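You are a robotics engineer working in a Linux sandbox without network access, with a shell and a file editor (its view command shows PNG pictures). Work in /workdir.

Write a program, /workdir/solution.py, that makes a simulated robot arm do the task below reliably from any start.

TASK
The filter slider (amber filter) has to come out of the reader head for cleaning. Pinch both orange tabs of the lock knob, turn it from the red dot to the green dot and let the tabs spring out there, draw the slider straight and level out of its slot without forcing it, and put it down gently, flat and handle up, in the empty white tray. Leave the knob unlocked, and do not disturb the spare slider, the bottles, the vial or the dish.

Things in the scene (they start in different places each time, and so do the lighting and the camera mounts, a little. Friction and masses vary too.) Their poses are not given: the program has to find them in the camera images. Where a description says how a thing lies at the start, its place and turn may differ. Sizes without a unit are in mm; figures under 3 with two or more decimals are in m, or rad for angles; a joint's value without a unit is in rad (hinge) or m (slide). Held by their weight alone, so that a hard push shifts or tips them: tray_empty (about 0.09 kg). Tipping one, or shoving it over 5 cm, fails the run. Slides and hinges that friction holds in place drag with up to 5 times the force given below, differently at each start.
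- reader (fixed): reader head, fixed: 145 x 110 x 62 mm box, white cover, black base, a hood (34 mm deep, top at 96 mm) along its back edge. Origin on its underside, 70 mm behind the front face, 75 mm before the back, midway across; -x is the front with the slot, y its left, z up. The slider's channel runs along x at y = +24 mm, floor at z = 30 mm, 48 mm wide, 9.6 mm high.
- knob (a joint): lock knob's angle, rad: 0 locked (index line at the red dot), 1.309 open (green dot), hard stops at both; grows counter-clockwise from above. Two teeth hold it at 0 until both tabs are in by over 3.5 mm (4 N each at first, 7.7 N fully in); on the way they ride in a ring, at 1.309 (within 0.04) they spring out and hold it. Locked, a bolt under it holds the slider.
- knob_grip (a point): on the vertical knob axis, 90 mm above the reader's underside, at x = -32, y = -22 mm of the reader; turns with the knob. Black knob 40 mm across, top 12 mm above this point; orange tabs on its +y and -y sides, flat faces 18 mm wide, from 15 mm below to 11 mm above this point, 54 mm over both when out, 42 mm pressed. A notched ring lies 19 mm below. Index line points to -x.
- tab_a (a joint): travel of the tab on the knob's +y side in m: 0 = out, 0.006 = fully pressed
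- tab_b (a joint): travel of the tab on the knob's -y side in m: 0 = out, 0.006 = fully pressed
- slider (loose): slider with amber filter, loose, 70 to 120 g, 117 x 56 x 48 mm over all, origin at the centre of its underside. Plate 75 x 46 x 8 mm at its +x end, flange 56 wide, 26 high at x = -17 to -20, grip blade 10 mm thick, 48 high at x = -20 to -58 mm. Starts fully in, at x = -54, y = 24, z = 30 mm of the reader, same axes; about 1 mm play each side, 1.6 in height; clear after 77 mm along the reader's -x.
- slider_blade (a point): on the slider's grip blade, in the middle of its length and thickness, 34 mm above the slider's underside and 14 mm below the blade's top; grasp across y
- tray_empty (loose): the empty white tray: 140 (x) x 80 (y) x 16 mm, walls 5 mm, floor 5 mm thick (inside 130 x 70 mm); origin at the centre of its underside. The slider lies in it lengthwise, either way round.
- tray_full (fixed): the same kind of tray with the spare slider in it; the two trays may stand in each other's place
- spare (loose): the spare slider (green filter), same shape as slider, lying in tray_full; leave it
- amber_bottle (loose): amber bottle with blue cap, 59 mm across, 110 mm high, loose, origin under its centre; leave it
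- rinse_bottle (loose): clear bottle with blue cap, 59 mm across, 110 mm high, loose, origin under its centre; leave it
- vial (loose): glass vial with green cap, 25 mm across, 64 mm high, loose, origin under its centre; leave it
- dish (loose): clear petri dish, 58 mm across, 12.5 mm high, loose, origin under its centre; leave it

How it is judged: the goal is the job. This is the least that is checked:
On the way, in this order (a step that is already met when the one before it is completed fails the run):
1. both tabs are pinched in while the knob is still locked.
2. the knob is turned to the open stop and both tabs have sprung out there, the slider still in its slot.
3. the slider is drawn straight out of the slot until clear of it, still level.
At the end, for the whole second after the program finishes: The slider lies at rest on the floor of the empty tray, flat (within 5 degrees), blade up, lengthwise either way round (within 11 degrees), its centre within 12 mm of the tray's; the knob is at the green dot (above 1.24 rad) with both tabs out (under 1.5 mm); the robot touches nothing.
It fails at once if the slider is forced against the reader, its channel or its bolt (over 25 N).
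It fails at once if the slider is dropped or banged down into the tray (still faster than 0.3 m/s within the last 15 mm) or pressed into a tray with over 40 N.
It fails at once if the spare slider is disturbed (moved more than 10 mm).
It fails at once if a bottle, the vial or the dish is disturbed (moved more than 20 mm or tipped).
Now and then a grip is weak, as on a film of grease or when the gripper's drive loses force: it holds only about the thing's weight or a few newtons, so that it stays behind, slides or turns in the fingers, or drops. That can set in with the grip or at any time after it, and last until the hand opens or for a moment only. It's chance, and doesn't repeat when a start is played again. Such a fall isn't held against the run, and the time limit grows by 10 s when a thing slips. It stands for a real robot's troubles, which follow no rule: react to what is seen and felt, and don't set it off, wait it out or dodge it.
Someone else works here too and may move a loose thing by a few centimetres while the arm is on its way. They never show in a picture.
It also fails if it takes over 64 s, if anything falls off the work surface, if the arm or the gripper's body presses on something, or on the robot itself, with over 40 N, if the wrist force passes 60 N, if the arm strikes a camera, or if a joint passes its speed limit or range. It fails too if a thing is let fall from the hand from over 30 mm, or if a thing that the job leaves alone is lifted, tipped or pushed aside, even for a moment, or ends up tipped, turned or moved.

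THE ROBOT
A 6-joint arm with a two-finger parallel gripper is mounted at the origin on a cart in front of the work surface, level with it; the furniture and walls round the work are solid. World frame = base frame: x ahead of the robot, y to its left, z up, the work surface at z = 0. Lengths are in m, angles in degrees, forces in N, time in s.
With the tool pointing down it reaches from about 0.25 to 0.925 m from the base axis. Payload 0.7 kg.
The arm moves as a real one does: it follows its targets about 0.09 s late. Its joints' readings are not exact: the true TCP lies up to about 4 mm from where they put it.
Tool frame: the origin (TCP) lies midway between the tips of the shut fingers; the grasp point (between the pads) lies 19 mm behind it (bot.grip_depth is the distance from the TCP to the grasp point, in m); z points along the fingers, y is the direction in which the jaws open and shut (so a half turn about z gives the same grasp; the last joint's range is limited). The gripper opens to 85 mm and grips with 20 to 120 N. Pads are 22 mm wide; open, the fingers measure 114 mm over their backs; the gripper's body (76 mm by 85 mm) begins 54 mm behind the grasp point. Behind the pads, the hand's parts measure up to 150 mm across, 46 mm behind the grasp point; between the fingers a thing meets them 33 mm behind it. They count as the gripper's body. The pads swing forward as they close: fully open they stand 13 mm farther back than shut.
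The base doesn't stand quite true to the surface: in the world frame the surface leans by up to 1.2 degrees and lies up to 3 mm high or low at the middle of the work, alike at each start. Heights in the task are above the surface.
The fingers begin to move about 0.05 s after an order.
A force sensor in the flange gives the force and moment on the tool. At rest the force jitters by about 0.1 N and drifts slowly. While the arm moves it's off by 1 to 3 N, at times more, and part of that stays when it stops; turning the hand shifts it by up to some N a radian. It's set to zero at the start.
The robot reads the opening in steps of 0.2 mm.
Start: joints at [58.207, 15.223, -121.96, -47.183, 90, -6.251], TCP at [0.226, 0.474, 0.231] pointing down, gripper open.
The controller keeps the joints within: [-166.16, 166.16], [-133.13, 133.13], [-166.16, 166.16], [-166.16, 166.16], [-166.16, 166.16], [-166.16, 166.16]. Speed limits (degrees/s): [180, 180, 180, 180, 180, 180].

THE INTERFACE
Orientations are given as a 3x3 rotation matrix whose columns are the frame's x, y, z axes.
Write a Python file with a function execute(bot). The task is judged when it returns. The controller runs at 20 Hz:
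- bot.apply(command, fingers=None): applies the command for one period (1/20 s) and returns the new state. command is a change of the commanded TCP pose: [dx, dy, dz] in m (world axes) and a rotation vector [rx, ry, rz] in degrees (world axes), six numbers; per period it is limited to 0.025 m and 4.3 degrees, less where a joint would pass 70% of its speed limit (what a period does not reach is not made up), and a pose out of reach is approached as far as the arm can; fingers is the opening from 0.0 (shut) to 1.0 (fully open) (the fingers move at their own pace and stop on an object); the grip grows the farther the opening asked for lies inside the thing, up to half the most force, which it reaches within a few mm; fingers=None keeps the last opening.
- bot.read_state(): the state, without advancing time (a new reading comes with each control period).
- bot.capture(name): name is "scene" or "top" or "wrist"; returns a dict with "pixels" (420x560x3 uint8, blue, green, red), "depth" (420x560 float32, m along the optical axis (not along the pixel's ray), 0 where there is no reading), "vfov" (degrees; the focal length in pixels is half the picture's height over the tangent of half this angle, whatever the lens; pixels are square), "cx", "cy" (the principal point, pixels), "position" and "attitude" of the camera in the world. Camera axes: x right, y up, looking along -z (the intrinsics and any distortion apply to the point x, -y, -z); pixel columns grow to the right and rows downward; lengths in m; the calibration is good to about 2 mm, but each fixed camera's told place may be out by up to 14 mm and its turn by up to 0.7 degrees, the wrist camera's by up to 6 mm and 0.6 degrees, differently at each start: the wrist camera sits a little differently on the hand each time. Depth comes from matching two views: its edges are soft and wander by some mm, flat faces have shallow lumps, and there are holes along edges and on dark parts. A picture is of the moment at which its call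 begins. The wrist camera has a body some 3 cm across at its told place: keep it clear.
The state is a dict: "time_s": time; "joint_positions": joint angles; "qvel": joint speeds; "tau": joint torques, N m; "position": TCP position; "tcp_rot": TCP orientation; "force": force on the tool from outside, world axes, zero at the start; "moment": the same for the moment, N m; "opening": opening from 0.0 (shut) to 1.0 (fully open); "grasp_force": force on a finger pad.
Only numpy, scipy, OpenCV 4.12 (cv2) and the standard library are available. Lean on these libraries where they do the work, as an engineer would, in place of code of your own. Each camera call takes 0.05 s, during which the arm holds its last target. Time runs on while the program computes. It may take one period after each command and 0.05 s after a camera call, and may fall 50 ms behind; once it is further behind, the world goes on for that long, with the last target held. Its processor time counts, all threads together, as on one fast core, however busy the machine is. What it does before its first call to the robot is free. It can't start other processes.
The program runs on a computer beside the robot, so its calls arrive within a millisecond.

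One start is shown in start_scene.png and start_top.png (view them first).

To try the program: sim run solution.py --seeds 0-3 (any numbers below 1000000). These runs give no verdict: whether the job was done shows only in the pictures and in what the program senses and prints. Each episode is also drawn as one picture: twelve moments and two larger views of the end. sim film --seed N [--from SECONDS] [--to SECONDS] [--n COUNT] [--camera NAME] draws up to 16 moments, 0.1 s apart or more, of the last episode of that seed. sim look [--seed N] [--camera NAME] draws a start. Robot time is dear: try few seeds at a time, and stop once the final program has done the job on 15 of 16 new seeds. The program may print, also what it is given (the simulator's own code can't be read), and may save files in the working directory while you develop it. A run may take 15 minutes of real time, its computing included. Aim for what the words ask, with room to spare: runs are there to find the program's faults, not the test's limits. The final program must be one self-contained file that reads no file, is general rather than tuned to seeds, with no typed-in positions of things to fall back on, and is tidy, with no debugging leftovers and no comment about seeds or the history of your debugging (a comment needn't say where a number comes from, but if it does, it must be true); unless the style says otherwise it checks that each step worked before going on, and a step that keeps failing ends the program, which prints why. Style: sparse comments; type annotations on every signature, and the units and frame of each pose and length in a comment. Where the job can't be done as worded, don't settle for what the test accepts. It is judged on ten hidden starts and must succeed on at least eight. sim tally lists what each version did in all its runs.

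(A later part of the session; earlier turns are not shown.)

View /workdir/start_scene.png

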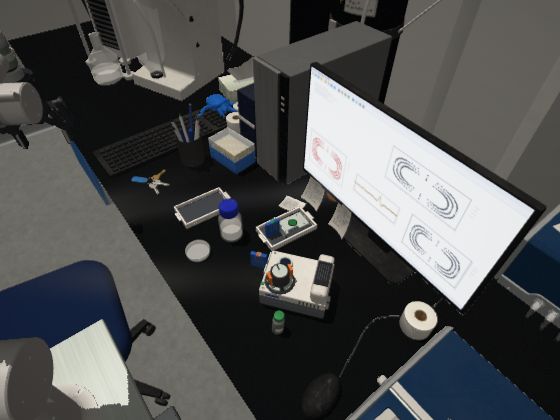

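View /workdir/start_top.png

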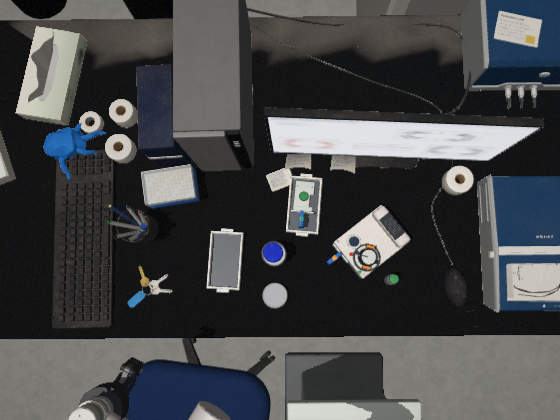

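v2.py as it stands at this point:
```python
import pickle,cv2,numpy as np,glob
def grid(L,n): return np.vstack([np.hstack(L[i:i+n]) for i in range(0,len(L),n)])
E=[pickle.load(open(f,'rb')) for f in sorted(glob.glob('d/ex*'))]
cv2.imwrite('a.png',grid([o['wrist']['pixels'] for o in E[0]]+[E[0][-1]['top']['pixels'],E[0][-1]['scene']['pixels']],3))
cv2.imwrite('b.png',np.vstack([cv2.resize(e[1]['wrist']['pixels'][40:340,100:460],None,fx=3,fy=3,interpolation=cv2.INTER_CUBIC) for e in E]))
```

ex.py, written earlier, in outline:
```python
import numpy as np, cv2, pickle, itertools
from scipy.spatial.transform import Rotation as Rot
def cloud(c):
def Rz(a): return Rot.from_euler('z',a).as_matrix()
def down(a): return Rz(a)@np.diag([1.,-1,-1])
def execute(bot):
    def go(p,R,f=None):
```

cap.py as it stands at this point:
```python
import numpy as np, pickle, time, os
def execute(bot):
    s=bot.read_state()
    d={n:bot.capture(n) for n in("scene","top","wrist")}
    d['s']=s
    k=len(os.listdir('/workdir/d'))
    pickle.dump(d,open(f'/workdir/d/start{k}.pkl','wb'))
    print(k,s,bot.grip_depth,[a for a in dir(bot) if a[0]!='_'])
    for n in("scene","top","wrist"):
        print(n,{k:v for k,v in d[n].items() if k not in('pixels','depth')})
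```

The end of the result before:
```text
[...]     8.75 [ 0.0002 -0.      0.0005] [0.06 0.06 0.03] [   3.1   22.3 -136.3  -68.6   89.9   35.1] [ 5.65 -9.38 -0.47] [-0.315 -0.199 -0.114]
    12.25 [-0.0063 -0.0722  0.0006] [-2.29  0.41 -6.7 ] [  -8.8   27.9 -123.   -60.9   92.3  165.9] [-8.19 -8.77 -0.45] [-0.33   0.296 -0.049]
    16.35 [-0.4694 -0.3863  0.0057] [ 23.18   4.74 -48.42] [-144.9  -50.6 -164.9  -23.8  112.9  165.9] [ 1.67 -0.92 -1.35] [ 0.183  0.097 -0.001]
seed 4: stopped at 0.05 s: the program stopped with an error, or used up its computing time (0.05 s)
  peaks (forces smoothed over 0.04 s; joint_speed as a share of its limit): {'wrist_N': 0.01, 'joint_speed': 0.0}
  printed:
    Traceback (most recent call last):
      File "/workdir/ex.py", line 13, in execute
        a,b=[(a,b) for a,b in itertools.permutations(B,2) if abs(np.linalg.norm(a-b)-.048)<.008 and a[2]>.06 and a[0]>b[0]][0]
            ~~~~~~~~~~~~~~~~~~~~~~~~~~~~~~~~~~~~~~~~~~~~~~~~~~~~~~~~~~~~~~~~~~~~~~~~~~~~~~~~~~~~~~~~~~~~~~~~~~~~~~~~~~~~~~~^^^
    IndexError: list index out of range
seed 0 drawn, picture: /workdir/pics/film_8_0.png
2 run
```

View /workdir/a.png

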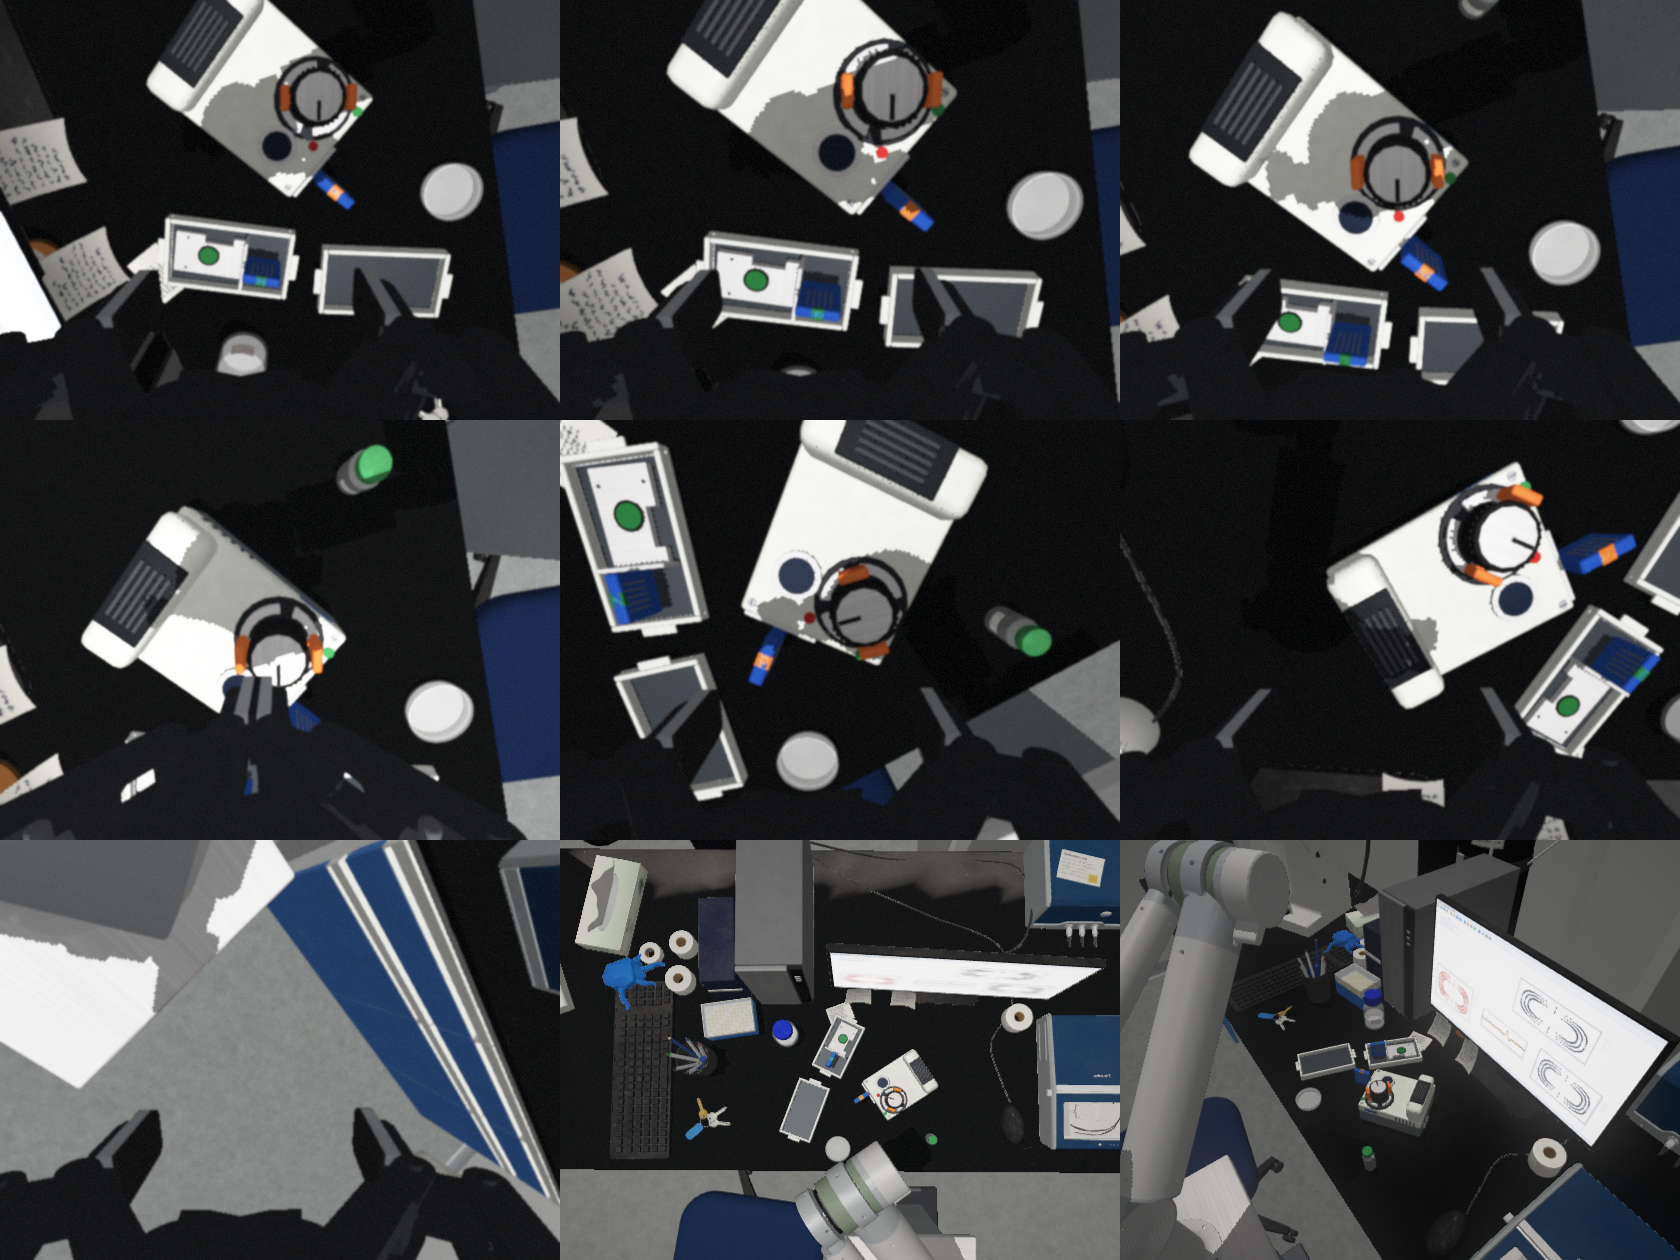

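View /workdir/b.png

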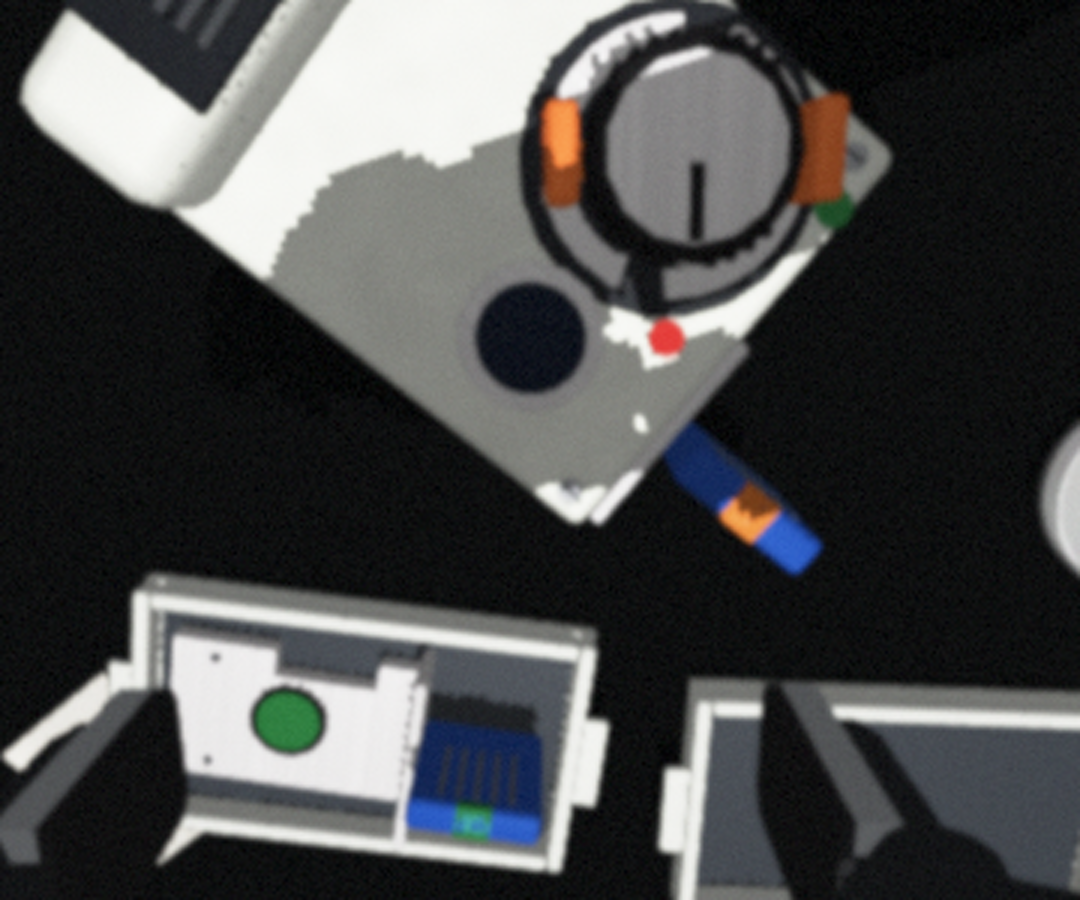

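```bash
cd /workdir; cat > v3.py <<'E'
from v2 import *
from ex import cloud,Rz
def proj(c,P):
    q=(P-c['position'])@c['attitude'];f=210/np.tan(np.radians(c['vfov']/2))
    return np.stack([c['cx']+f*q[...,0]/-q[...,2],c['cy']-f*q[...,1]/-q[...,2]],-1).astype('f4')
def plane(Q):
    for i in range(5):
        A=np.c_[Q[:,0]-.5,Q[:,1]-.05,np.ones(len(Q))];c=np.linalg.lstsq(A,Q[:,2],rcond=None)[0];r=Q[:,2]-A@c;Q=Q[abs(r)<2.5*r.std()]
    return np.degrees(c[:2]).round(2),c[2].round(4),r.std().round(4)
L=[];M=[]
for o in E[0][:6]:
    c=o['wrist'];P=cloud(c);ok=c['depth']>0;V=c['pixels'].max(2)
    a=plane(P[ok&(abs(P[...,2])<.015)&(V<40)]);b=plane(P[ok&(abs(P[...,2]-.062)<.01)&(V>100)&(np.hypot(P[...,0]-.51,P[...,1]-.03)<.09)]);print(a,b,np.median(P[ok&(V>100)&(np.hypot(P[...,0]-.48,P[...,1]-.045)<.02)&(P[...,2]>.09)][:,2]))
    im=cv2.applyColorMap(np.clip((P[...,2]+.01)/.12*255,0,255).astype('u1'),cv2.COLORMAP_TURBO);im[~ok]=0;L.append(im)
    v,u=np.mgrid[:800,:800];G=np.stack([(400-v)*.00025-.015,(400-u)*.00025,0*u+b[1]],-1)@Rz(np.radians(-57)).T+[.515,.035,0]
    im=cv2.remap(c['pixels'],proj(c,G),None,cv2.INTER_CUBIC);im[20::40,::2]=im[::2,::40]=(0,255,255);M.append(im)
cv2.imwrite('a.png',grid(L,3));cv2.imwrite('b.png',grid([M[i] for i in(1,2,4,5)],2))
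E
python3 v3.py
```

View /workdir/a.png

View /workdir/b.png

```text
(array([-0.09, -0.27]), np.float64(0.0045), np.float64(0.0007)) (array([-0.15, -0.31]), np.float64(0.0667), np.float64(0.0008)) 0.10706081690880684
(array([-0.1 , -0.27]), np.float64(0.0048), np.float64(0.0007)) (array([-0.11, -0.28]), np.float64(0.0669), np.float64(0.0007)) 0.10737329822424413
(array([-0.09, -0.26]), np.float64(0.0052), np.float64(0.0007)) (array([-0.11, -0.26]), np.float64(0.0674), np.float64(0.0007)) 0.10779083223248451
(array([-0.09, -0.26]), np.float64(0.0054), np.float64(0.0007)) (array([-0.13, -0.17]), np.float64(0.0675), np.float64(0.0007)) 0.10838135351156805
(array([-0.44,  0.27]), np.float64(0.005), np.float64(0.0007)) (array([-0.47,  0.3 ]), np.float64(0.0671), np.float64(0.0007)) 0.1076548481355046
(array([-0.43, -0.7 ]), np.float64(0.0047), np.float64(0.0007)) (array([-0.41, -0.69]), np.float64(0.0668), np.float64(0.0007)) 0.10738867213991155
```

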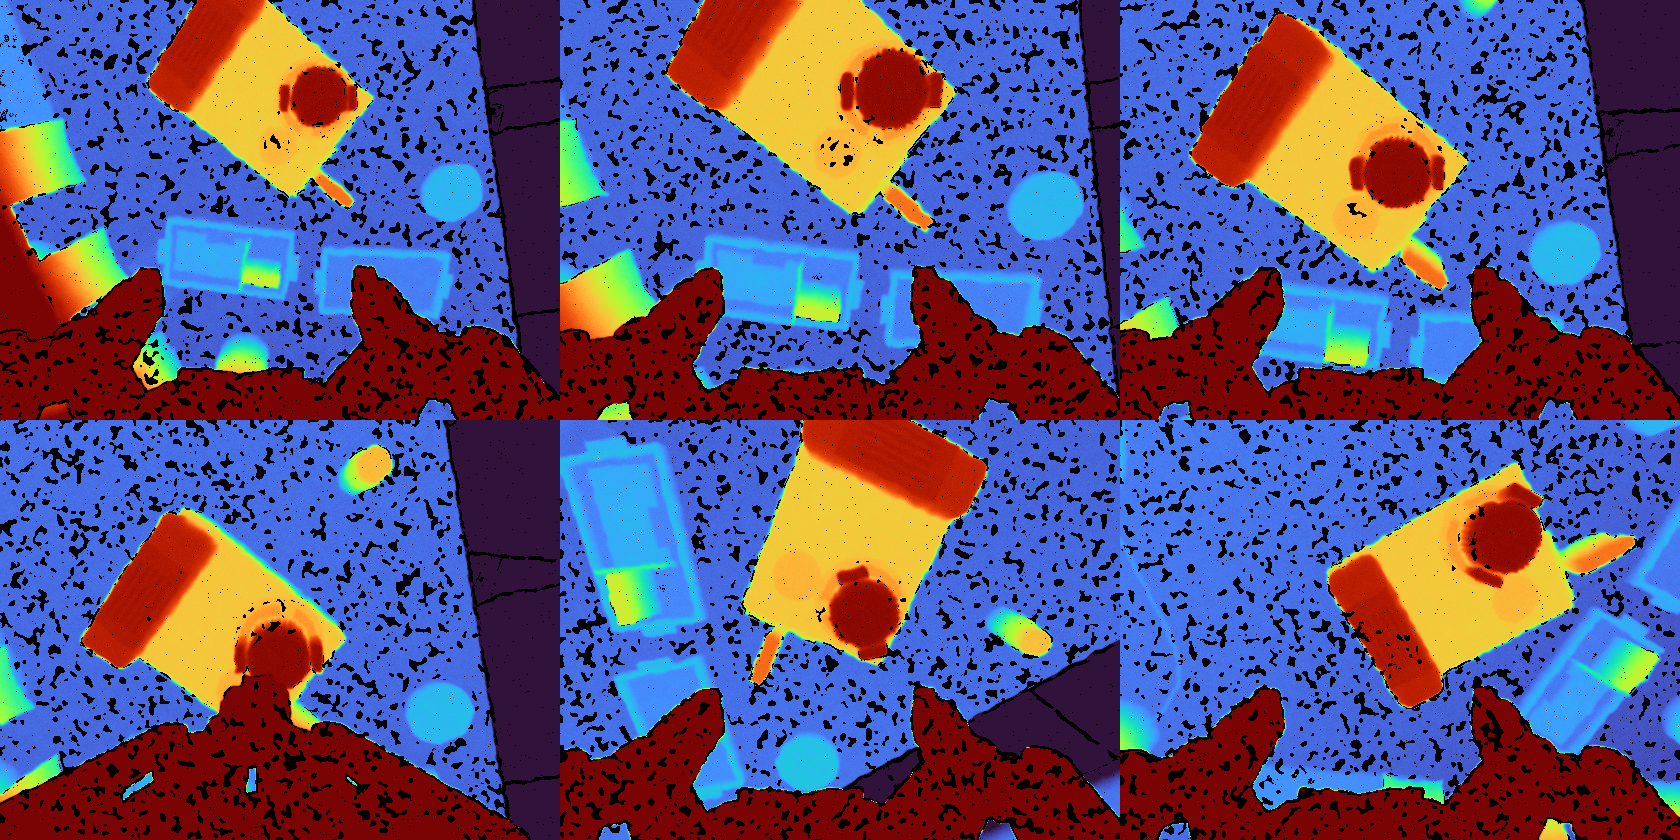

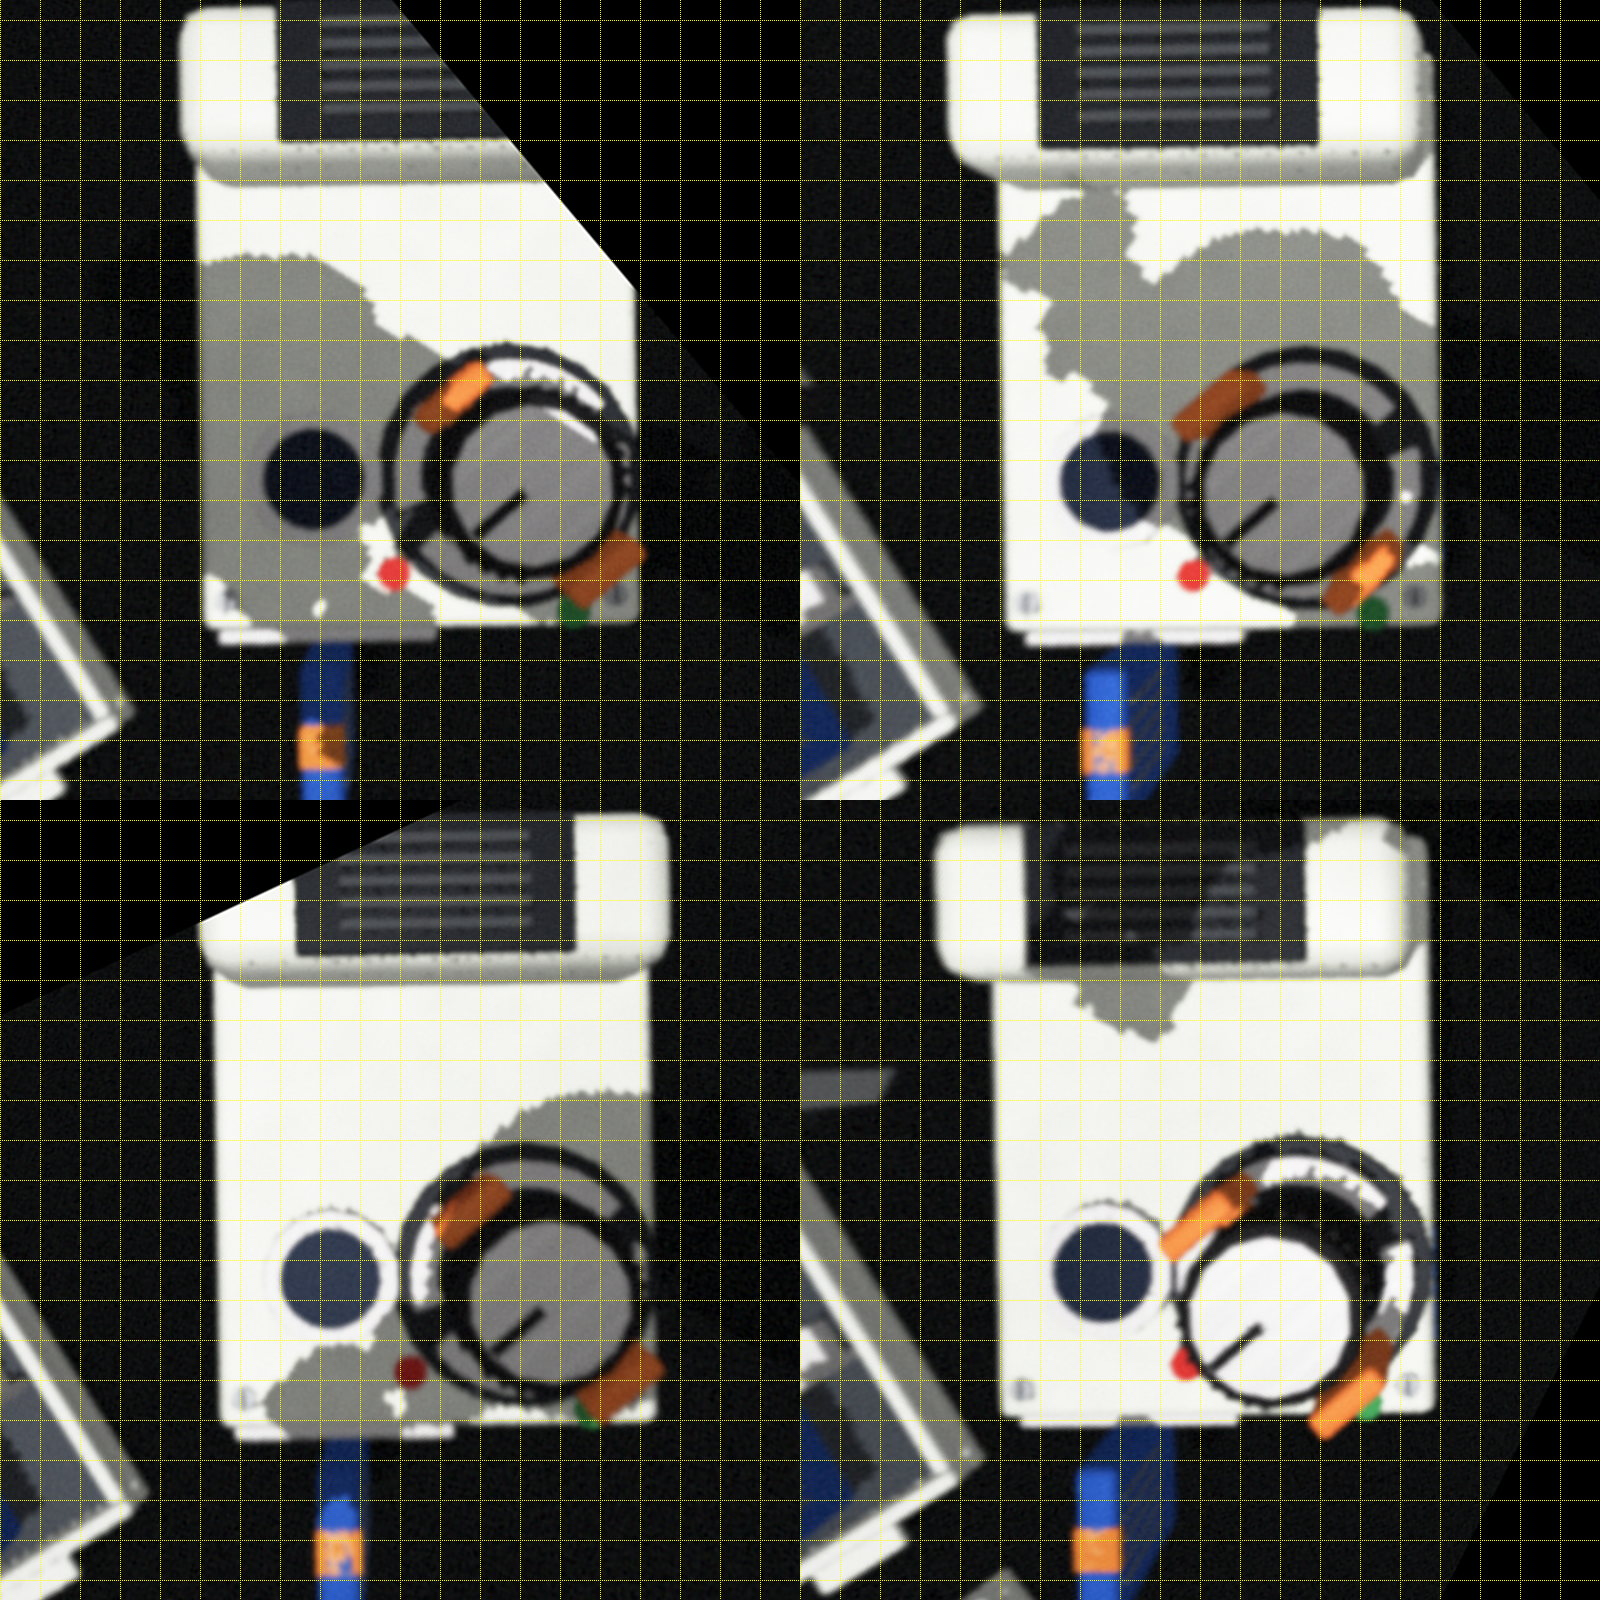

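```bash
cd /workdir; cat > p1.py <<'E'
"""Unlock the reader head, draw its filter slider and lay it in the empty tray.

Lengths are in m, angles in rad, forces in N and moments in N m unless a comment says otherwise.
A pose is a 4x4 matrix from the named thing's frame to the world frame unless a comment says otherwise.
"""
from __future__ import annotations

from functools import cached_property
from itertools import permutations
from typing import Any, Callable

import cv2
import numpy as np
from scipy import ndimage
from scipy.optimize import least_squares
from scipy.spatial.transform import Rotation

Array = np.ndarray

PERIOD = 0.05  # s
STROKE = 0.085  # m between the open pads
JOINT_LIMITS = np.array([166.16, 133.13, 166.16, 166.16, 166.16, 166.16])  # degrees
POINT_DOWN = np.diag([1.0, -1.0, -1.0, 1.0])  # tool pose in an upright frame with the same x axis

# Reader frame, m and rad.
COVER_TOP = 0.062
KNOB_GRIP = np.array([-0.032, -0.022, 0.090])
KNOB_LOCKED_YAW = np.radians(-50.0)
KNOB_OPEN = 1.309
SLIDER_HOME = np.array([-0.054, 0.024, 0.030])
SLIDER_CLEAR = 0.077

# Knob frame (origin at the grip point), m.
KNOB_TOP = 0.0125
CAP_RADIUS = 0.0166
TAB_TOP = 0.011
TABS_OUT = 0.054
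TABS_IN = 0.042

# Slider frame, m. The boxes (low and high corner) are plate, flange and blade.
BLADE_GRIP = np.array([-0.039, 0.0, 0.034])
BLADE_LABEL = np.array([-0.039, 0.0, 0.048])
FILTER = np.array([0.021, 0.0, 0.008])
SLIDER_BOXES = np.array([[[-0.017, -0.023, 0.0], [0.0585, 0.023, 0.008]],
                         [[-0.020, -0.028, 0.0], [-0.017, 0.028, 0.026]],
                         [[-0.0585, -0.005, 0.0], [-0.020, 0.005, 0.048]]])

# Tray frame, m.
TRAY_HALF = np.array([0.070, 0.040])
TRAY_WALL = 0.005
TRAY_FLOOR = 0.005
TRAY_RIM = 0.016


class StepFailed(Exception):
    """A step of the job could not be done."""


# ---------------------------------------------------------------- geometry

def frame(place: Any = (0.0, 0.0, 0.0), yaw: float = 0.0) -> Array:
    """Pose at `place` (m), turned about z, in the frame it is multiplied onto."""
    return twist(np.r_[place, 0.0, 0.0, yaw])


def twist(values: Array) -> Array:
    """Pose from a shift (m) and a rotation vector (rad), in the frame it is multiplied onto."""
    pose = np.eye(4)
    pose[:3, :3] = Rotation.from_rotvec(values[3:]).as_matrix()
    pose[:3, 3] = values[:3]
    return pose


def offset(base: Array, pose: Array) -> Array:
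    """Shift (m) and rotation vector (rad) of `pose` in the frame of `base`."""
    relative = np.linalg.inv(base) @ pose
    return np.r_[relative[:3, 3], Rotation.from_matrix(relative[:3, :3]).as_rotvec()]


def to_world(pose: Array, points: Array) -> Array:
    return points @ pose[:3, :3].T + pose[:3, 3]


def to_local(pose: Array, points: Array) -> Array:
    return (points - pose[:3, 3]) @ pose[:3, :3]


def yaw_of(pose: Array) -> float:
    return float(np.arctan2(pose[1, 0], pose[0, 0]))


def wrap(angle: float) -> float:
    return (angle + np.pi) % (2 * np.pi) - np.pi


def laid_on(plane: Array, pose: Array, height: float = 0.0) -> Array:
    """`pose` made level with the xy plane of the pose `plane`, `height` (m) above it."""
    local = np.linalg.inv(plane) @ pose
    return plane @ frame((local[0, 3], local[1, 3], height), yaw_of(local))


def fit_plane(points: Array) -> Array:
    """Pose whose xy plane runs through most of the nearly level `points` (world, m)."""
    if len(points) < 100:
        raise StepFailed("too little of a flat face is in view")
    points = points[::len(points) // 4000 + 1]
    terms = np.c_[points[:, :2], np.ones(len(points))]
    error = np.abs(points[:, 2] - np.median(points[:, 2]))
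    for _ in range(6):
        keep = error <= 3.0 * np.median(error)
        slope = np.linalg.lstsq(terms[keep], points[keep, 2], rcond=None)[0]
        error = np.abs(terms @ slope - points[:, 2])
    return twist(np.array([0.0, 0.0, slope[2], slope[1], -slope[0], 0.0]))


def grid(half_x: float, half_y: float, cell: float, height: float) -> Array:
    """Level lattice of points (m) about a frame's origin; rows run along x, columns along y."""
    xs, ys = (np.arange(-round(half / cell), round(half / cell) + 1) * cell for half in (half_x, half_y))
    return np.stack(np.broadcast_arrays(xs[:, None], ys[None, :], height), axis=-1)


# ---------------------------------------------------------------- perception

class View:
    """One picture; `correction` (world to world) takes the camera's told pose to its true one."""

    def __init__(self, shot: dict[str, Any], correction: Array) -> None:
        told = np.eye(4)
        told[:3, :3], told[:3, 3] = shot["attitude"], shot["position"]
        self.pose = correction @ told @ POINT_DOWN  # camera with x right, y down, z ahead
        self.depth = shot["depth"]  # m along the camera's z
        self.centre = np.array([shot["cx"], shot["cy"]])  # pixels
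        self.focal = self.depth.shape[0] / 2 / np.tan(np.radians(shot["vfov"]) / 2)  # pixels
        self.grey = cv2.cvtColor(shot["pixels"], cv2.COLOR_BGR2GRAY).astype(np.float32)
        hsv = cv2.cvtColor(shot["pixels"], cv2.COLOR_BGR2HSV)
        self.orange = cv2.inRange(hsv, (6, 110, 60), (27, 255, 255)) > 0
        self.blue = cv2.inRange(hsv, (98, 130, 40), (122, 255, 255)) > 0

    @cached_property
    def points(self) -> Array:
        """World point (m) of every pixel, NaN where there is no depth."""
        rows, cols = np.indices(self.depth.shape, dtype=np.float32)
        z = np.where(self.depth > 0, self.depth, np.float32(np.nan))
        cx, cy, focal = np.float32([*self.centre, self.focal])
        return cv2.transform(cv2.merge([(cols - cx) * z / focal, (rows - cy) * z / focal, z]), self.pose[:3])

    def points_in(self, pose: Array) -> Array:
        return cv2.transform(self.points, np.linalg.inv(pose)[:3])

    def sample(self, image: Array, points: Array) -> Array:
        """Values of `image` where the world `points` (m) appear, NaN outside the picture."""
        local = to_local(self.pose, points)
        pixels = (local[..., :2] / np.maximum(local[..., 2:], 1e-3) * self.focal + self.centre).astype(np.float32)
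        values = cv2.remap(image.astype(np.float32), pixels.reshape(len(points), -1, 2), None,
                           cv2.INTER_LINEAR, borderValue=np.nan)
        return values.reshape(points.shape[:-1])

    @cached_property
    def nearest(self) -> Array:
        """Least depth (m) around each pixel."""
        return cv2.erode(np.where(self.depth > 0, self.depth, np.float32(9.0)), np.ones((7, 7), np.uint8))

    def sees(self, points: Array, slack: float = 0.018) -> Array:
        """Which world `points` (m) have nothing more than `slack` (m) in front of them."""
        return self.sample(self.nearest, points) > to_local(self.pose, points)[..., 2] - slack

    def on_plane(self, pixel: Array, plane: Array, height: float) -> Array:
        """Where a pixel's ray is `height` above the pose `plane`, in that frame, m."""
        camera = np.linalg.inv(plane) @ self.pose
        ray = camera[:3, :3] @ np.r_[(pixel - self.centre) / self.focal, 1.0]
        return camera[:3, 3] + ray * (height - camera[2, 3]) / ray[2]


def find_surface(view: View) -> Array:
    """Pose of the work surface, near the world frame."""
    return fit_plane(view.points[(np.abs(view.points[..., 2]) < 0.035) & (view.grey < 60)])


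def line_edge(start: Any, end: Any, darker: Any) -> Array:
    """Edge samples: a point (m) and the direction to the darker side, in the model's frame."""
    points = np.linspace(start, end, int(np.linalg.norm(np.subtract(end, start)) / 0.002))
    return np.c_[points, np.tile(darker, (len(points), 1))]


def fit_edges(view: View, pose: Array, edges: Array) -> tuple[Array, float]:
    """Slide and turn `pose` in its plane onto the picture's edges; also the share of edges that match."""
    share = 0.0
    for reach in (0.006, 0.003, 0.002):  # m searched to either side
        steps = np.linspace(-reach, reach, 41)
        used = edges[view.sees(to_world(pose, edges[:, :3]))]
        if len(used) < 20:
            return pose, 0.0
        profiles = view.sample(view.grey, to_world(pose, used[:, None, :3] + used[:, None, 3:] * steps[:, None]))
        profiles = np.nan_to_num(profiles, nan=255.0)
        fall = -ndimage.gaussian_filter1d(profiles, 0.0005 / (steps[1] - steps[0]), axis=1, order=1)
        best = fall.argmax(axis=1)
        found = (fall.max(axis=1) / (steps[1] - steps[0]) > 8000.0) & (best > 0) & (best < len(steps) - 1)
        if found.sum() < 20:
            return pose, 0.0
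        x, y, _, nx, ny, _ = used[found].T
        terms, seen = np.c_[nx, ny, x * ny - y * nx], steps[best[found]]
        fit = least_squares(lambda p: np.r_[terms @ p - seen, 0.05 * p[:2]] / 0.0005, np.zeros(3), loss="soft_l1")
        pose = pose @ frame((fit.x[0], fit.x[1], 0.0), fit.x[2])
        share = float(np.sum(np.abs(terms @ fit.x - seen) < 0.001) / len(edges))
    return pose, share


def spot_reader(view: View, surface: Array) -> Array:
    """Rough pose of the locked reader: a pair of orange tabs with cover, hood and blade in place around it."""
    _, _, stats, centres = cv2.connectedComponentsWithStats(view.orange.astype(np.uint8))
    tabs = [view.on_plane(centre, surface, KNOB_GRIP[2] + 0.008)
            for centre in centres[1:][stats[1:, cv2.CC_STAT_AREA] >= 8]]
    cover = grid(0.012, 0.044, 0.004, COVER_TOP) + (0.018, 0.0, 0.0)
    blade = grid(0.020, 0.016, 0.002, 0.0) + SLIDER_HOME + BLADE_LABEL
    heights = view.points_in(surface)[..., 2]
    like_cover = (np.abs(heights - COVER_TOP) < 0.015) & (view.grey > 70)
    best, best_score = None, 1.1
    for left, right in permutations(tabs, 2):
        across = left - right
        if not 0.038 < np.linalg.norm(across) < 0.058:
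            continue
        yaw = np.arctan2(-across[0], across[1]) - KNOB_LOCKED_YAW
        reader = laid_on(surface, surface @ frame((left + right) / 2, yaw) @ frame(-KNOB_GRIP))
        score = np.mean(view.sample(like_cover, to_world(reader, cover)) > 0.5)
        score += min(1.0, 8.0 * np.mean(view.sample(view.blue, to_world(reader, blade)) > 0.5))
        if score > best_score:
            best, best_score = reader, score
    if best is None:
        raise StepFailed("the reader is not to be seen")
    return best


def measure_reader(view: View, rough: Array) -> Array:
    """Pose of the reader in a wrist view, from the cover's outline and the knob's cap."""
    local = view.points_in(rough)
    cover = (np.abs(local - np.float32([-0.015, 0.0, COVER_TOP])) < (0.050, 0.050, 0.008)).all(axis=-1)
    surface = find_surface(view)
    height = np.median(view.points_in(surface)[cover, 2]) - COVER_TOP
    turn = np.linspace(0.0, 2 * np.pi, 60, endpoint=False)
    outward = np.c_[np.cos(turn), np.sin(turn), 0 * turn]
    z = COVER_TOP - 0.001
    edges = np.vstack([np.c_[KNOB_GRIP + (0.0, 0.0, KNOB_TOP) + CAP_RADIUS * outward, outward],
                       line_edge((-0.062, 0.0548, z), (0.034, 0.0548, z), (0, 1, 0)),
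                       line_edge((-0.010, -0.0548, z), (0.034, -0.0548, z), (0, -1, 0))])
    reader, share = fit_edges(view, laid_on(surface, rough, height), edges)
    if share < 0.6:
        raise StepFailed("the reader's outline does not match the wrist picture")
    return reader


def knob_pose(reader: Array, angle: float) -> Array:
    return reader @ frame(KNOB_GRIP, KNOB_LOCKED_YAW + angle)


def measure_knob(view: View, reader: Array) -> tuple[float, float]:
    """The knob's angle (rad from locked) and the width over its tabs (m), seen from above."""
    angles = np.radians(np.arange(-15.0, 90.0, 0.5))
    index = np.linspace((-0.005, 0.0, KNOB_TOP), (-0.013, 0.0, KNOB_TOP), 12)
    lines = np.array([to_world(knob_pose(reader, angle), index) for angle in angles])
    angle = angles[ndimage.gaussian_filter1d(np.log(view.sample(view.grey, lines) + 10).mean(axis=1), 4).argmin()]
    strip = grid(0.005, 0.034, 0.0002, TAB_TOP)
    orange = view.sample(view.orange, to_world(knob_pose(reader, angle), strip)).mean(axis=0) > 0.5
    return float(angle), float(np.ptp(strip[0, orange, 1])) if orange.any() else 0.0


def spot_tray(view: View, around: Array, half_x: float, half_y: float) -> tuple[Array, float]:
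    """Rough pose and score of the best thin bright rim with nothing in it, within the half sizes (m) of `around`."""
    cell = 0.0025
    lattice = grid(half_x, half_y, cell, TRAY_RIM - 0.002)
    world = to_world(around, lattice)
    seen = view.sees(world)
    light = np.log(np.nan_to_num(view.sample(view.grey, world)) + 20)
    disc = cv2.getStructuringElement(cv2.MORPH_ELLIPSE, (7, 7))
    ridge = np.clip(cv2.morphologyEx(light, cv2.MORPH_TOPHAT, disc) / 0.2 - 0.5, 0, 1) * (light > np.log(90)) * seen
    blue = np.nan_to_num(view.sample(view.blue, world)) * view.sees(world, 0.050)
    x, y, _ = np.abs(grid(0.09, 0.09, cell, 0.0)).transpose(2, 0, 1)
    outside = np.maximum(x - TRAY_HALF[0], y - TRAY_HALF[1])
    rim = np.exp(-((outside + TRAY_WALL / 2) / cell) ** 2).astype(np.float32)
    floor = (outside < -0.012).astype(np.float32)
    rim, floor = rim / rim.sum(), floor / floor.sum()
    best, best_score = around, -np.inf
    for degrees in range(-90, 90, 3):
        turn = cv2.getRotationMatrix2D((len(x) // 2, len(x) // 2), degrees, 1.0)
        turned_rim, turned_floor = (cv2.warpAffine(kernel, turn, x.shape) for kernel in (rim, floor))
        scores = cv2.filter2D(ridge, -1, turned_rim) - cv2.filter2D(ridge + 10 * blue, -1, turned_floor)
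        if scores.max() > best_score:
            best_score = float(scores.max())
            best = around @ frame(lattice.reshape(-1, 3)[scores.argmax()] * (1, 1, 0), np.radians(degrees))
    return best, best_score


def measure_tray(view: View, rough: Array) -> Array | None:
    """Pose of the empty tray in a wrist view, looked for within some centimetres of `rough`."""
    tray, _ = spot_tray(view, laid_on(find_surface(view), rough), 0.14, 0.12)
    camera = to_local(tray, view.pose[:3, 3])
    edges = []
    for out in np.array([[1.0, 0, 0], [-1.0, 0, 0], [0, 1.0, 0], [0, -1.0, 0]]):
        outer = np.abs(out[:2]) @ TRAY_HALF
        along = np.r_[np.abs(out[1::-1]) * (TRAY_HALF - 0.008), 0.0]
        # A wall that faces the camera ends at its foot, one that faces away at its top.
        faces_camera = camera @ out > outer
        outline = out * outer + (0, 0, 0.0 if faces_camera else TRAY_RIM)
        inline = out * (outer - TRAY_WALL) + (0, 0, TRAY_RIM if faces_camera else TRAY_FLOOR)
        edges += [line_edge(outline - along, outline + along, out), line_edge(inline - along, inline + along, -out)]
    tray, share = fit_edges(view, tray, np.vstack(edges))
    print('  tray share', round(share, 2), round(_, 2))  #DBG
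    return tray if share > 0.15 else None
E
cat > t1.py <<'E'
from p1 import *
import pickle,glob,time
np.set_printoptions(precision=4,suppress=True)
for k in (3,2,0,1,5,4):
    d=pickle.load(open(f'd/start{k}.pkl','rb'));t=time.process_time()
    v=View(d['top'],np.eye(4));s=find_surface(v);r=spot_reader(v,s);tr,sc=spot_tray(v,s@frame((.55,0,0)),.3,.6)
    print(r[:3,3],np.degrees(yaw_of(r)).round(1),tr[:3,3],np.degrees(yaw_of(tr)).round(1),sc,time.process_time()-t)
for o in pickle.load(open(glob.glob('d/ex*')[0],'rb'))[:6]:
    v=View(o['wrist'],np.eye(4));s=find_surface(v)
    try:
        r0=spot_reader(v,s);r=measure_reader(v,r0);print(offset(np.eye(4),r),offset(r,r0),measure_knob(v,r))
    except StepFailed as e: print(e)
    t=measure_tray(v,frame((.46,.26,0),-.3))
    if t is not None: print('   ',offset(np.eye(4),t))
E
python3 t1.py
```

```text
[0.5178 0.0306 0.0091] -57.1 [0.4575 0.26   0.0093] -21.0 0.786975622177124 0.6769199290000001
[ 0.5775 -0.0735 -0.0059] -26.3 [ 0.6475  0.1775 -0.0054] 0.0 0.723281741142273 0.6056266979999998
[ 0.535  -0.1392  0.01  ] -53.7 [0.5175 0.365  0.0102] -15.0 0.8723398447036743 0.6891994540000002
[ 0.5594 -0.0692  0.004 ] -38.3 [0.5249 0.2974 0.    ] -0.0 0.7761989831924438 0.7094421290000001
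[ 0.6046 -0.0616 -0.0077] -55.2 [ 0.5675  0.14   -0.0075] -0.0 0.755489706993103 0.6640042240000006
[ 0.5538 -0.0546 -0.0021] -48.3 [ 0.48    0.37   -0.0032] -12.0 0.7344645261764526 0.6726693460000002
[ 0.5109  0.0342  0.005  -0.0048 -0.0009 -0.9794] [ 0.0002  0.0002 -0.0004 -0.     -0.      0.0029] (0.008726646259971648, 0.0538)
  tray share 0.67 0.76
    [ 0.4473  0.2618  0.0036 -0.0047  0.0007 -0.3351]
[ 0.5103  0.0342  0.0053 -0.0051 -0.0006 -0.9776] [ 0.0005 -0.0002 -0.0004  0.     -0.     -0.0089] (0.008726646259971648, 0.054000000000000006)
  tray share 0.52 0.59
    [ 0.4469  0.2617  0.004  -0.0049  0.001  -0.3352]
[ 0.5098  0.0344  0.0057 -0.005  -0.0008 -0.9794] [ 0.0008 -0.0011 -0.0004  0.     -0.     -0.0023] (-0.008726646259971648, 0.0538)
  tray share 0.23 0.27
    [ 0.4463  0.2622  0.0044 -0.0048  0.0008 -0.3334]
[ 0.5094  0.0345  0.0057 -0.005  -0.0008 -0.9856] [ 0.002  -0.0027 -0.0003 -0.     -0.     -0.0061] (0.0, 0.053000000000000005)
  tray share 0.0 0.04
[ 0.5068  0.032   0.0052  0.0005  0.0092 -0.9782] [ 0.0004  0.0001 -0.0004  0.     -0.     -0.0008] (0.017453292519943295, 0.055400000000000005)
  tray share 0.54 0.59
    [ 0.4433  0.2596  0.0064  0.0033  0.0083 -0.3356]
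[ 0.5126  0.0322  0.0052 -0.0148  0.0006 -0.9803] [ 0.0024 -0.0024 -0.0004  0.     -0.     -0.0261] (0.008726646259971648, 0.0542)
  tray share 0.25 0.23
    [ 0.4493  0.26    0.0025 -0.0133  0.0051 -0.3366]
```

```bash
cd /workdir; cat > p2.py <<'E'


# ---------------------------------------------------------------- motion

class Arm:
    """Keeps the commanded tool pose, the force sensor's zero and the wrist camera's calibration."""

    def __init__(self, bot: Any) -> None:
        self.bot = bot
        self.state = bot.read_state()
        self.target = self.pose
        self.gap = STROKE  # m, commanded between the pads
        self.mount = np.eye(4)  # told to true wrist camera pose, in the tool frame
        self.rests = [(self.state["tcp_rot"], np.zeros(3))]  # unloaded readings: attitude, world force
        self.bias = np.zeros(3)  # N, tool frame: the part of the sensor's error that turns with the hand
        self.zero = np.zeros(6)  # world axes

    @property
    def pose(self) -> Array:
        pose = frame(self.state["position"])
        pose[:3, :3] = self.state["tcp_rot"]
        return pose

    @property
    def opening(self) -> float:
        """Measured gap between the pads, m."""
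        return self.state["opening"] * STROKE

    @property
    def wrench(self) -> Array:
        """Force and moment since the last tare, world axes."""
        turned = (self.state["tcp_rot"] - self.rests[-1][0]) @ self.bias
        return np.r_[self.state["force"] - turned, self.state["moment"]] - self.zero

    def step(self, target: Array) -> None:
        """One period towards the tool pose `target`."""
        shift = target[:3, 3] - self.target[:3, 3]
        turn = Rotation.from_matrix(target[:3, :3] @ self.target[:3, :3].T).as_rotvec(degrees=True)
        self.state = self.bot.apply(np.r_[shift, turn], self.gap / STROKE)
        self.target = target
        if np.any(np.abs(self.state["joint_positions"]) > JOINT_LIMITS - 2.0):
            raise StepFailed("a joint has come to the end of its range")

    def hold(self, seconds: float) -> None:
        for _ in range(round(seconds / PERIOD)):
            self.step(self.target)

    def move(self, goal: Array, speed: float = 0.3, stop: Callable[[], bool] | None = None) -> bool:
        """Straight, eased move to the tool pose `goal` at a peak `speed` (m/s); False if `stop` ended it."""
        start = self.target
        change = offset(start, goal)
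        distance, angle = np.linalg.norm(change[:3]), np.linalg.norm(change[3:])
        seconds = max(np.pi / 2 * max(distance / speed, angle / 1.3), 2.0 * np.sqrt(distance), 0.8 * np.sqrt(angle))
        for phase in np.linspace(0.0, np.pi, int(seconds / PERIOD) + 2)[1:]:
            self.step(start @ twist(change * (1 - np.cos(phase)) / 2))
            if stop is not None and stop():
                return False
        return True

    def settle(self) -> None:
        """Come to rest and make up what the joints have fallen short of the target."""
        self.hold(0.25)
        short = self.target[:3, 3] - self.state["position"]
        if np.linalg.norm(short) > 0.01:
            raise StepFailed("the arm did not reach its target")
        self.step(frame(0.7 * short) @ self.target)
        self.hold(0.1)

    def tare(self, unloaded: bool = True) -> None:
        readings = []
        for _ in range(3):
            self.step(self.target)
            readings.append(np.r_[self.state["force"], self.state["moment"]])
        self.zero = np.mean(readings, axis=0)
        self.rests.append((self.state["tcp_rot"], self.zero[:3]))
        if unloaded:
            turns = np.vstack([attitude - self.rests[-1][0] for attitude, _ in self.rests] + [0.1 * np.eye(3)])
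            shifts = np.concatenate([force - self.zero[:3] for _, force in self.rests] + [np.zeros(3)])
            self.bias = np.linalg.lstsq(turns, shifts, rcond=None)[0]

    def give(self, axes: Any, deadband: float) -> Array:
        """One period's shift (m, tool frame) that yields to force beyond `deadband` along the chosen tool axes."""
        force = self.wrench[:3] @ self.target[:3, :3]
        excess = force - np.clip(force, -deadband, deadband)
        return np.clip(1.5e-5 * excess, -0.0004, 0.0004) * axes

    def close_on(self, width: float, squeeze_to: float) -> None:
        """Close slowly from just outside `width` to `squeeze_to` (m), letting the hand centre itself."""
        for self.gap in np.r_[np.arange(width + 0.005, squeeze_to, -0.0007), [squeeze_to] * 6]:
            self.step(self.target @ frame(self.give((1, 1, 1), 0.7)))

    def look(self) -> View:
        """Calibrated wrist view."""
        self.state = self.bot.read_state()
        return View(self.bot.capture("wrist"), self.pose @ self.mount @ np.linalg.inv(self.pose))
E
cat > p3.py <<'E'


def survey_reader(arm, rough):
    tools, readers = [], []
    for yaw in (KNOB_LOCKED_YAW + 1.75, KNOB_LOCKED_YAW):
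        arm.move(rough @ frame((-0.025, -0.005, 0.150), yaw) @ frame((-0.050, 0.010, 0.0)) @ POINT_DOWN, 0.45)
        arm.hold(0.2)
        arm.tare()
        view = arm.look()
        rough = measure_reader(view, spot_reader(view, find_surface(view)))
        tools.append(arm.pose)
        readers.append(rough)
    def errors(values):
        reader = rough @ twist(values[6:])
        misses = [offset(reader, tool @ twist(values[:6]) @ np.linalg.inv(tool) @ seen) for tool, seen in zip(tools, readers)]
        return np.r_[np.ravel(misses / np.repeat([0.0002, 0.0005], 3)), values[:6] / np.repeat([0.004, 0.007], 3)]
    values = least_squares(errors, np.zeros(12), x_scale=0.001, max_nfev=4).x
    arm.mount = twist(values[:6])
    print('mount', values.round(4))
    return rough @ twist(values[6:])

def execute(bot):
    arm = Arm(bot)
    top = View(bot.capture("top"), np.eye(4))
    surface = find_surface(top)
    reader = spot_reader(top, surface)
    tray, _ = spot_tray(top, surface @ frame((.55, 0, 0)), .3, .6)
    reader = survey_reader(arm, reader)
    print('reader', offset(np.eye(4), reader).round(4), measure_knob(arm.look(), reader), arm.bias)
    arm.gap = 0.070
    grip = knob_pose(reader, 0) @ frame((0, 0, -0.012)) @ POINT_DOWN
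    arm.move(grip @ frame((0, 0, -0.035)))
    arm.move(grip, 0.1)
    arm.gap = 0.061
    arm.settle(); arm.tare()
    bot.mark('pinch')
    arm.close_on(TABS_OUT, 0.038)
    bot.mark('turn')
    a = 0
    while a < KNOB_OPEN + 0.06:
        d = min(0.006 + a * .3, 0.035, max(0.005, (KNOB_OPEN - .03 - a) * .2)); a += d
        arm.step(arm.target @ frame(arm.give((1, 1, 1), 1.5), -d))
        if a > KNOB_OPEN - .05 and arm.wrench[5] < -0.6: break
    print('a', a, offset(grip, arm.pose))
    arm.hold(.2)
    bot.mark('release')
    arm.gap = 0.068
    arm.hold(.5)
    bot.mark('')
    arm.move(arm.target @ frame((0, 0, -0.045)))
    arm.move(reader @ frame((-0.095, 0.005, 0.130)) @ POINT_DOWN)
    arm.hold(.25)
    v = arm.look()
    print(measure_knob(v, reader), offset(reader, measure_reader(v, reader)).round(4))
    grip = reader @ frame(SLIDER_HOME + BLADE_GRIP - (0, 0, bot.grip_depth)) @ POINT_DOWN
    arm.gap = 0.026
    arm.move(grip @ frame((0, 0, -0.045)))
    arm.move(grip, 0.1)
    arm.gap = 0.017
    arm.settle(); arm.tare()
    bot.mark('grasp')
    arm.close_on(0.010, 0.004)
    arm.look()
    bot.mark('draw')
    for i in range(48):
        arm.step(arm.target @ frame(arm.give((0, 1, 1), 1.5) - (min(.002, .0004 * (i + 1)), 0, 0)))
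        if np.linalg.norm(arm.wrench[:3]) > 18: return
        if i % 12 == 11: arm.look()
    arm.hold(.3)
    arm.look()
    bot.mark('')
    arm.move(arm.target @ frame((0, 0, -0.11)))
    g = frame(BLADE_GRIP - (0, 0, bot.grip_depth)) @ POINT_DOWN
    arm.move(tray @ frame((0, 0, .14)) @ g); arm.hold(.2)
    print(measure_tray(arm.look(), tray))
    arm.move(tray @ frame((0, 0, .07)) @ g); arm.hold(.2)
    tray = measure_tray(arm.look(), tray); print(tray)
    arm.move(tray @ frame((0, 0, .03)) @ g); arm.hold(.2)
    tray = measure_tray(arm.look(), tray); print(tray)
    bot.capture('top');bot.capture('scene')
    arm.tare(False)
    bot.mark('lower')
    for i in range(50):
        arm.step(arm.target @ frame((0, 0, .0007)))
        if arm.wrench[2] > 3: break
    arm.hold(.2)
    arm.look()
    arm.gap = .024
    arm.hold(.4)
    bot.mark('')
    arm.move(arm.target @ frame((0, 0, -0.11)))
    arm.hold(.2);arm.look()
E
cat > h.py <<'E'


import pickle as _pk
_ex = execute
class _Rec:
    def __init__(s, b): s.b=b; s.grip_depth=b.grip_depth; s.log=[]; s.shots=[]; s.m=''
    def mark(s,m): s.m=m
    def apply(s,c,f=None):
        import sys
        fr=sys._getframe(2);n=[]
        while fr and fr.f_code.co_name!='execute': n.append(fr.f_code.co_name);fr=fr.f_back
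        f=_hook(s,n,f)
        st=s.b.apply(c,f); s.log.append((s.m or '<'.join(n[:3]),np.array(c),f,st)); return st
    def read_state(s): return s.b.read_state()
    def capture(s,n):
        st=s.b.read_state(); c=s.b.capture(n); s.shots.append((n,c,st)); return c
def _hook(s,n,f): return f
def execute(bot):
    np.set_printoptions(precision=4,suppress=True,linewidth=160)
    r=_Rec(bot)
    try: _ex(r)
    finally:
        k='%04d'%(int(r.shots[0][1]['position'][0]*1e6)%10000); print('log',k)
        _pk.dump((r.log,r.shots),open(f'/workdir/d/run{k}.pkl','wb'))
E
cat > lg.py <<'E'
import pickle,sys,numpy as np
np.set_printoptions(precision=2,suppress=True,linewidth=200,floatmode='fixed',sign=' ')
log,shots=pickle.load(open(f'd/run{sys.argv[1]}.pkl','rb'))
a,b,k=(float(sys.argv[2]),float(sys.argv[3]),int(sys.argv[4]))
for m,c,f,s in log[::k]:
    if a<=s['time_s']<=b:
        R=s['tcp_rot'];print('%.2f'%s['time_s'],m[:24],s['position']*1e3,'%.1f'%np.degrees(np.arctan2(R[1,0],R[0,0])),s['force']@R,s['moment']@R,'%.1f %.1f %.1f'%(f*85,s['opening']*85,s['grasp_force']))
E
cat p1.py p2.py p3.py h.py > dev.py; sim run dev.py --seeds 0
```

```text
seed 0: ran (28.19 s, 0.89 s of it while the program computed)
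  peaks (forces smoothed over 0.04 s; joint_speed as a share of its limit): {'wrist_N': 16.89, 'joint_speed': 0.48}
  printed:
    mount [ 0.0022 -0.0012 -0.     -0.0032  0.0023  0.0004  0.002  -0.0018 -0.     -0.0019  0.0033  0.0005]
    reader [ 0.5097  0.0316  0.0054 -0.005   0.0034 -0.9802] (-0.026179938779914945, 0.0534) [ 7.3208 -1.9042  0.2212]
    a 1.337726092022217 [-0.     -0.001  -0.0033 -0.0033 -0.0003 -1.3265]
    (1.3526301702956054, 0.054400000000000004) [ 0.     -0.0002  0.0001  0.0002  0.0014  0.0023]
      tray share 0.26 0.33
    [[ 0.9409  0.3384  0.0083  0.4874]
     [-0.3385  0.941  -0.0008  0.2444]
     [-0.008  -0.0021  1.      0.0042]
     [ 0.      0.      0.      1.    ]]
      tray share 0.38 0.37
    [[ 0.9447  0.3279  0.0084  0.4478]
     [-0.3279  0.9447 -0.0007  0.2582]
     [-0.0082 -0.0021  1.      0.005 ]
     [ 0.      0.      0.      1.    ]]
      tray share 0.71 0.73
    [[ 0.9441  0.3295  0.0087  0.4471]
     [-0.3295  0.9441 -0.0008  0.2579]
     [-0.0085 -0.0021  1.      0.0053]
     [ 0.      0.      0.      1.    ]]
    log 4361
seed 0 drawn, picture: /workdir/pics/film_9_0.png
1 run
```

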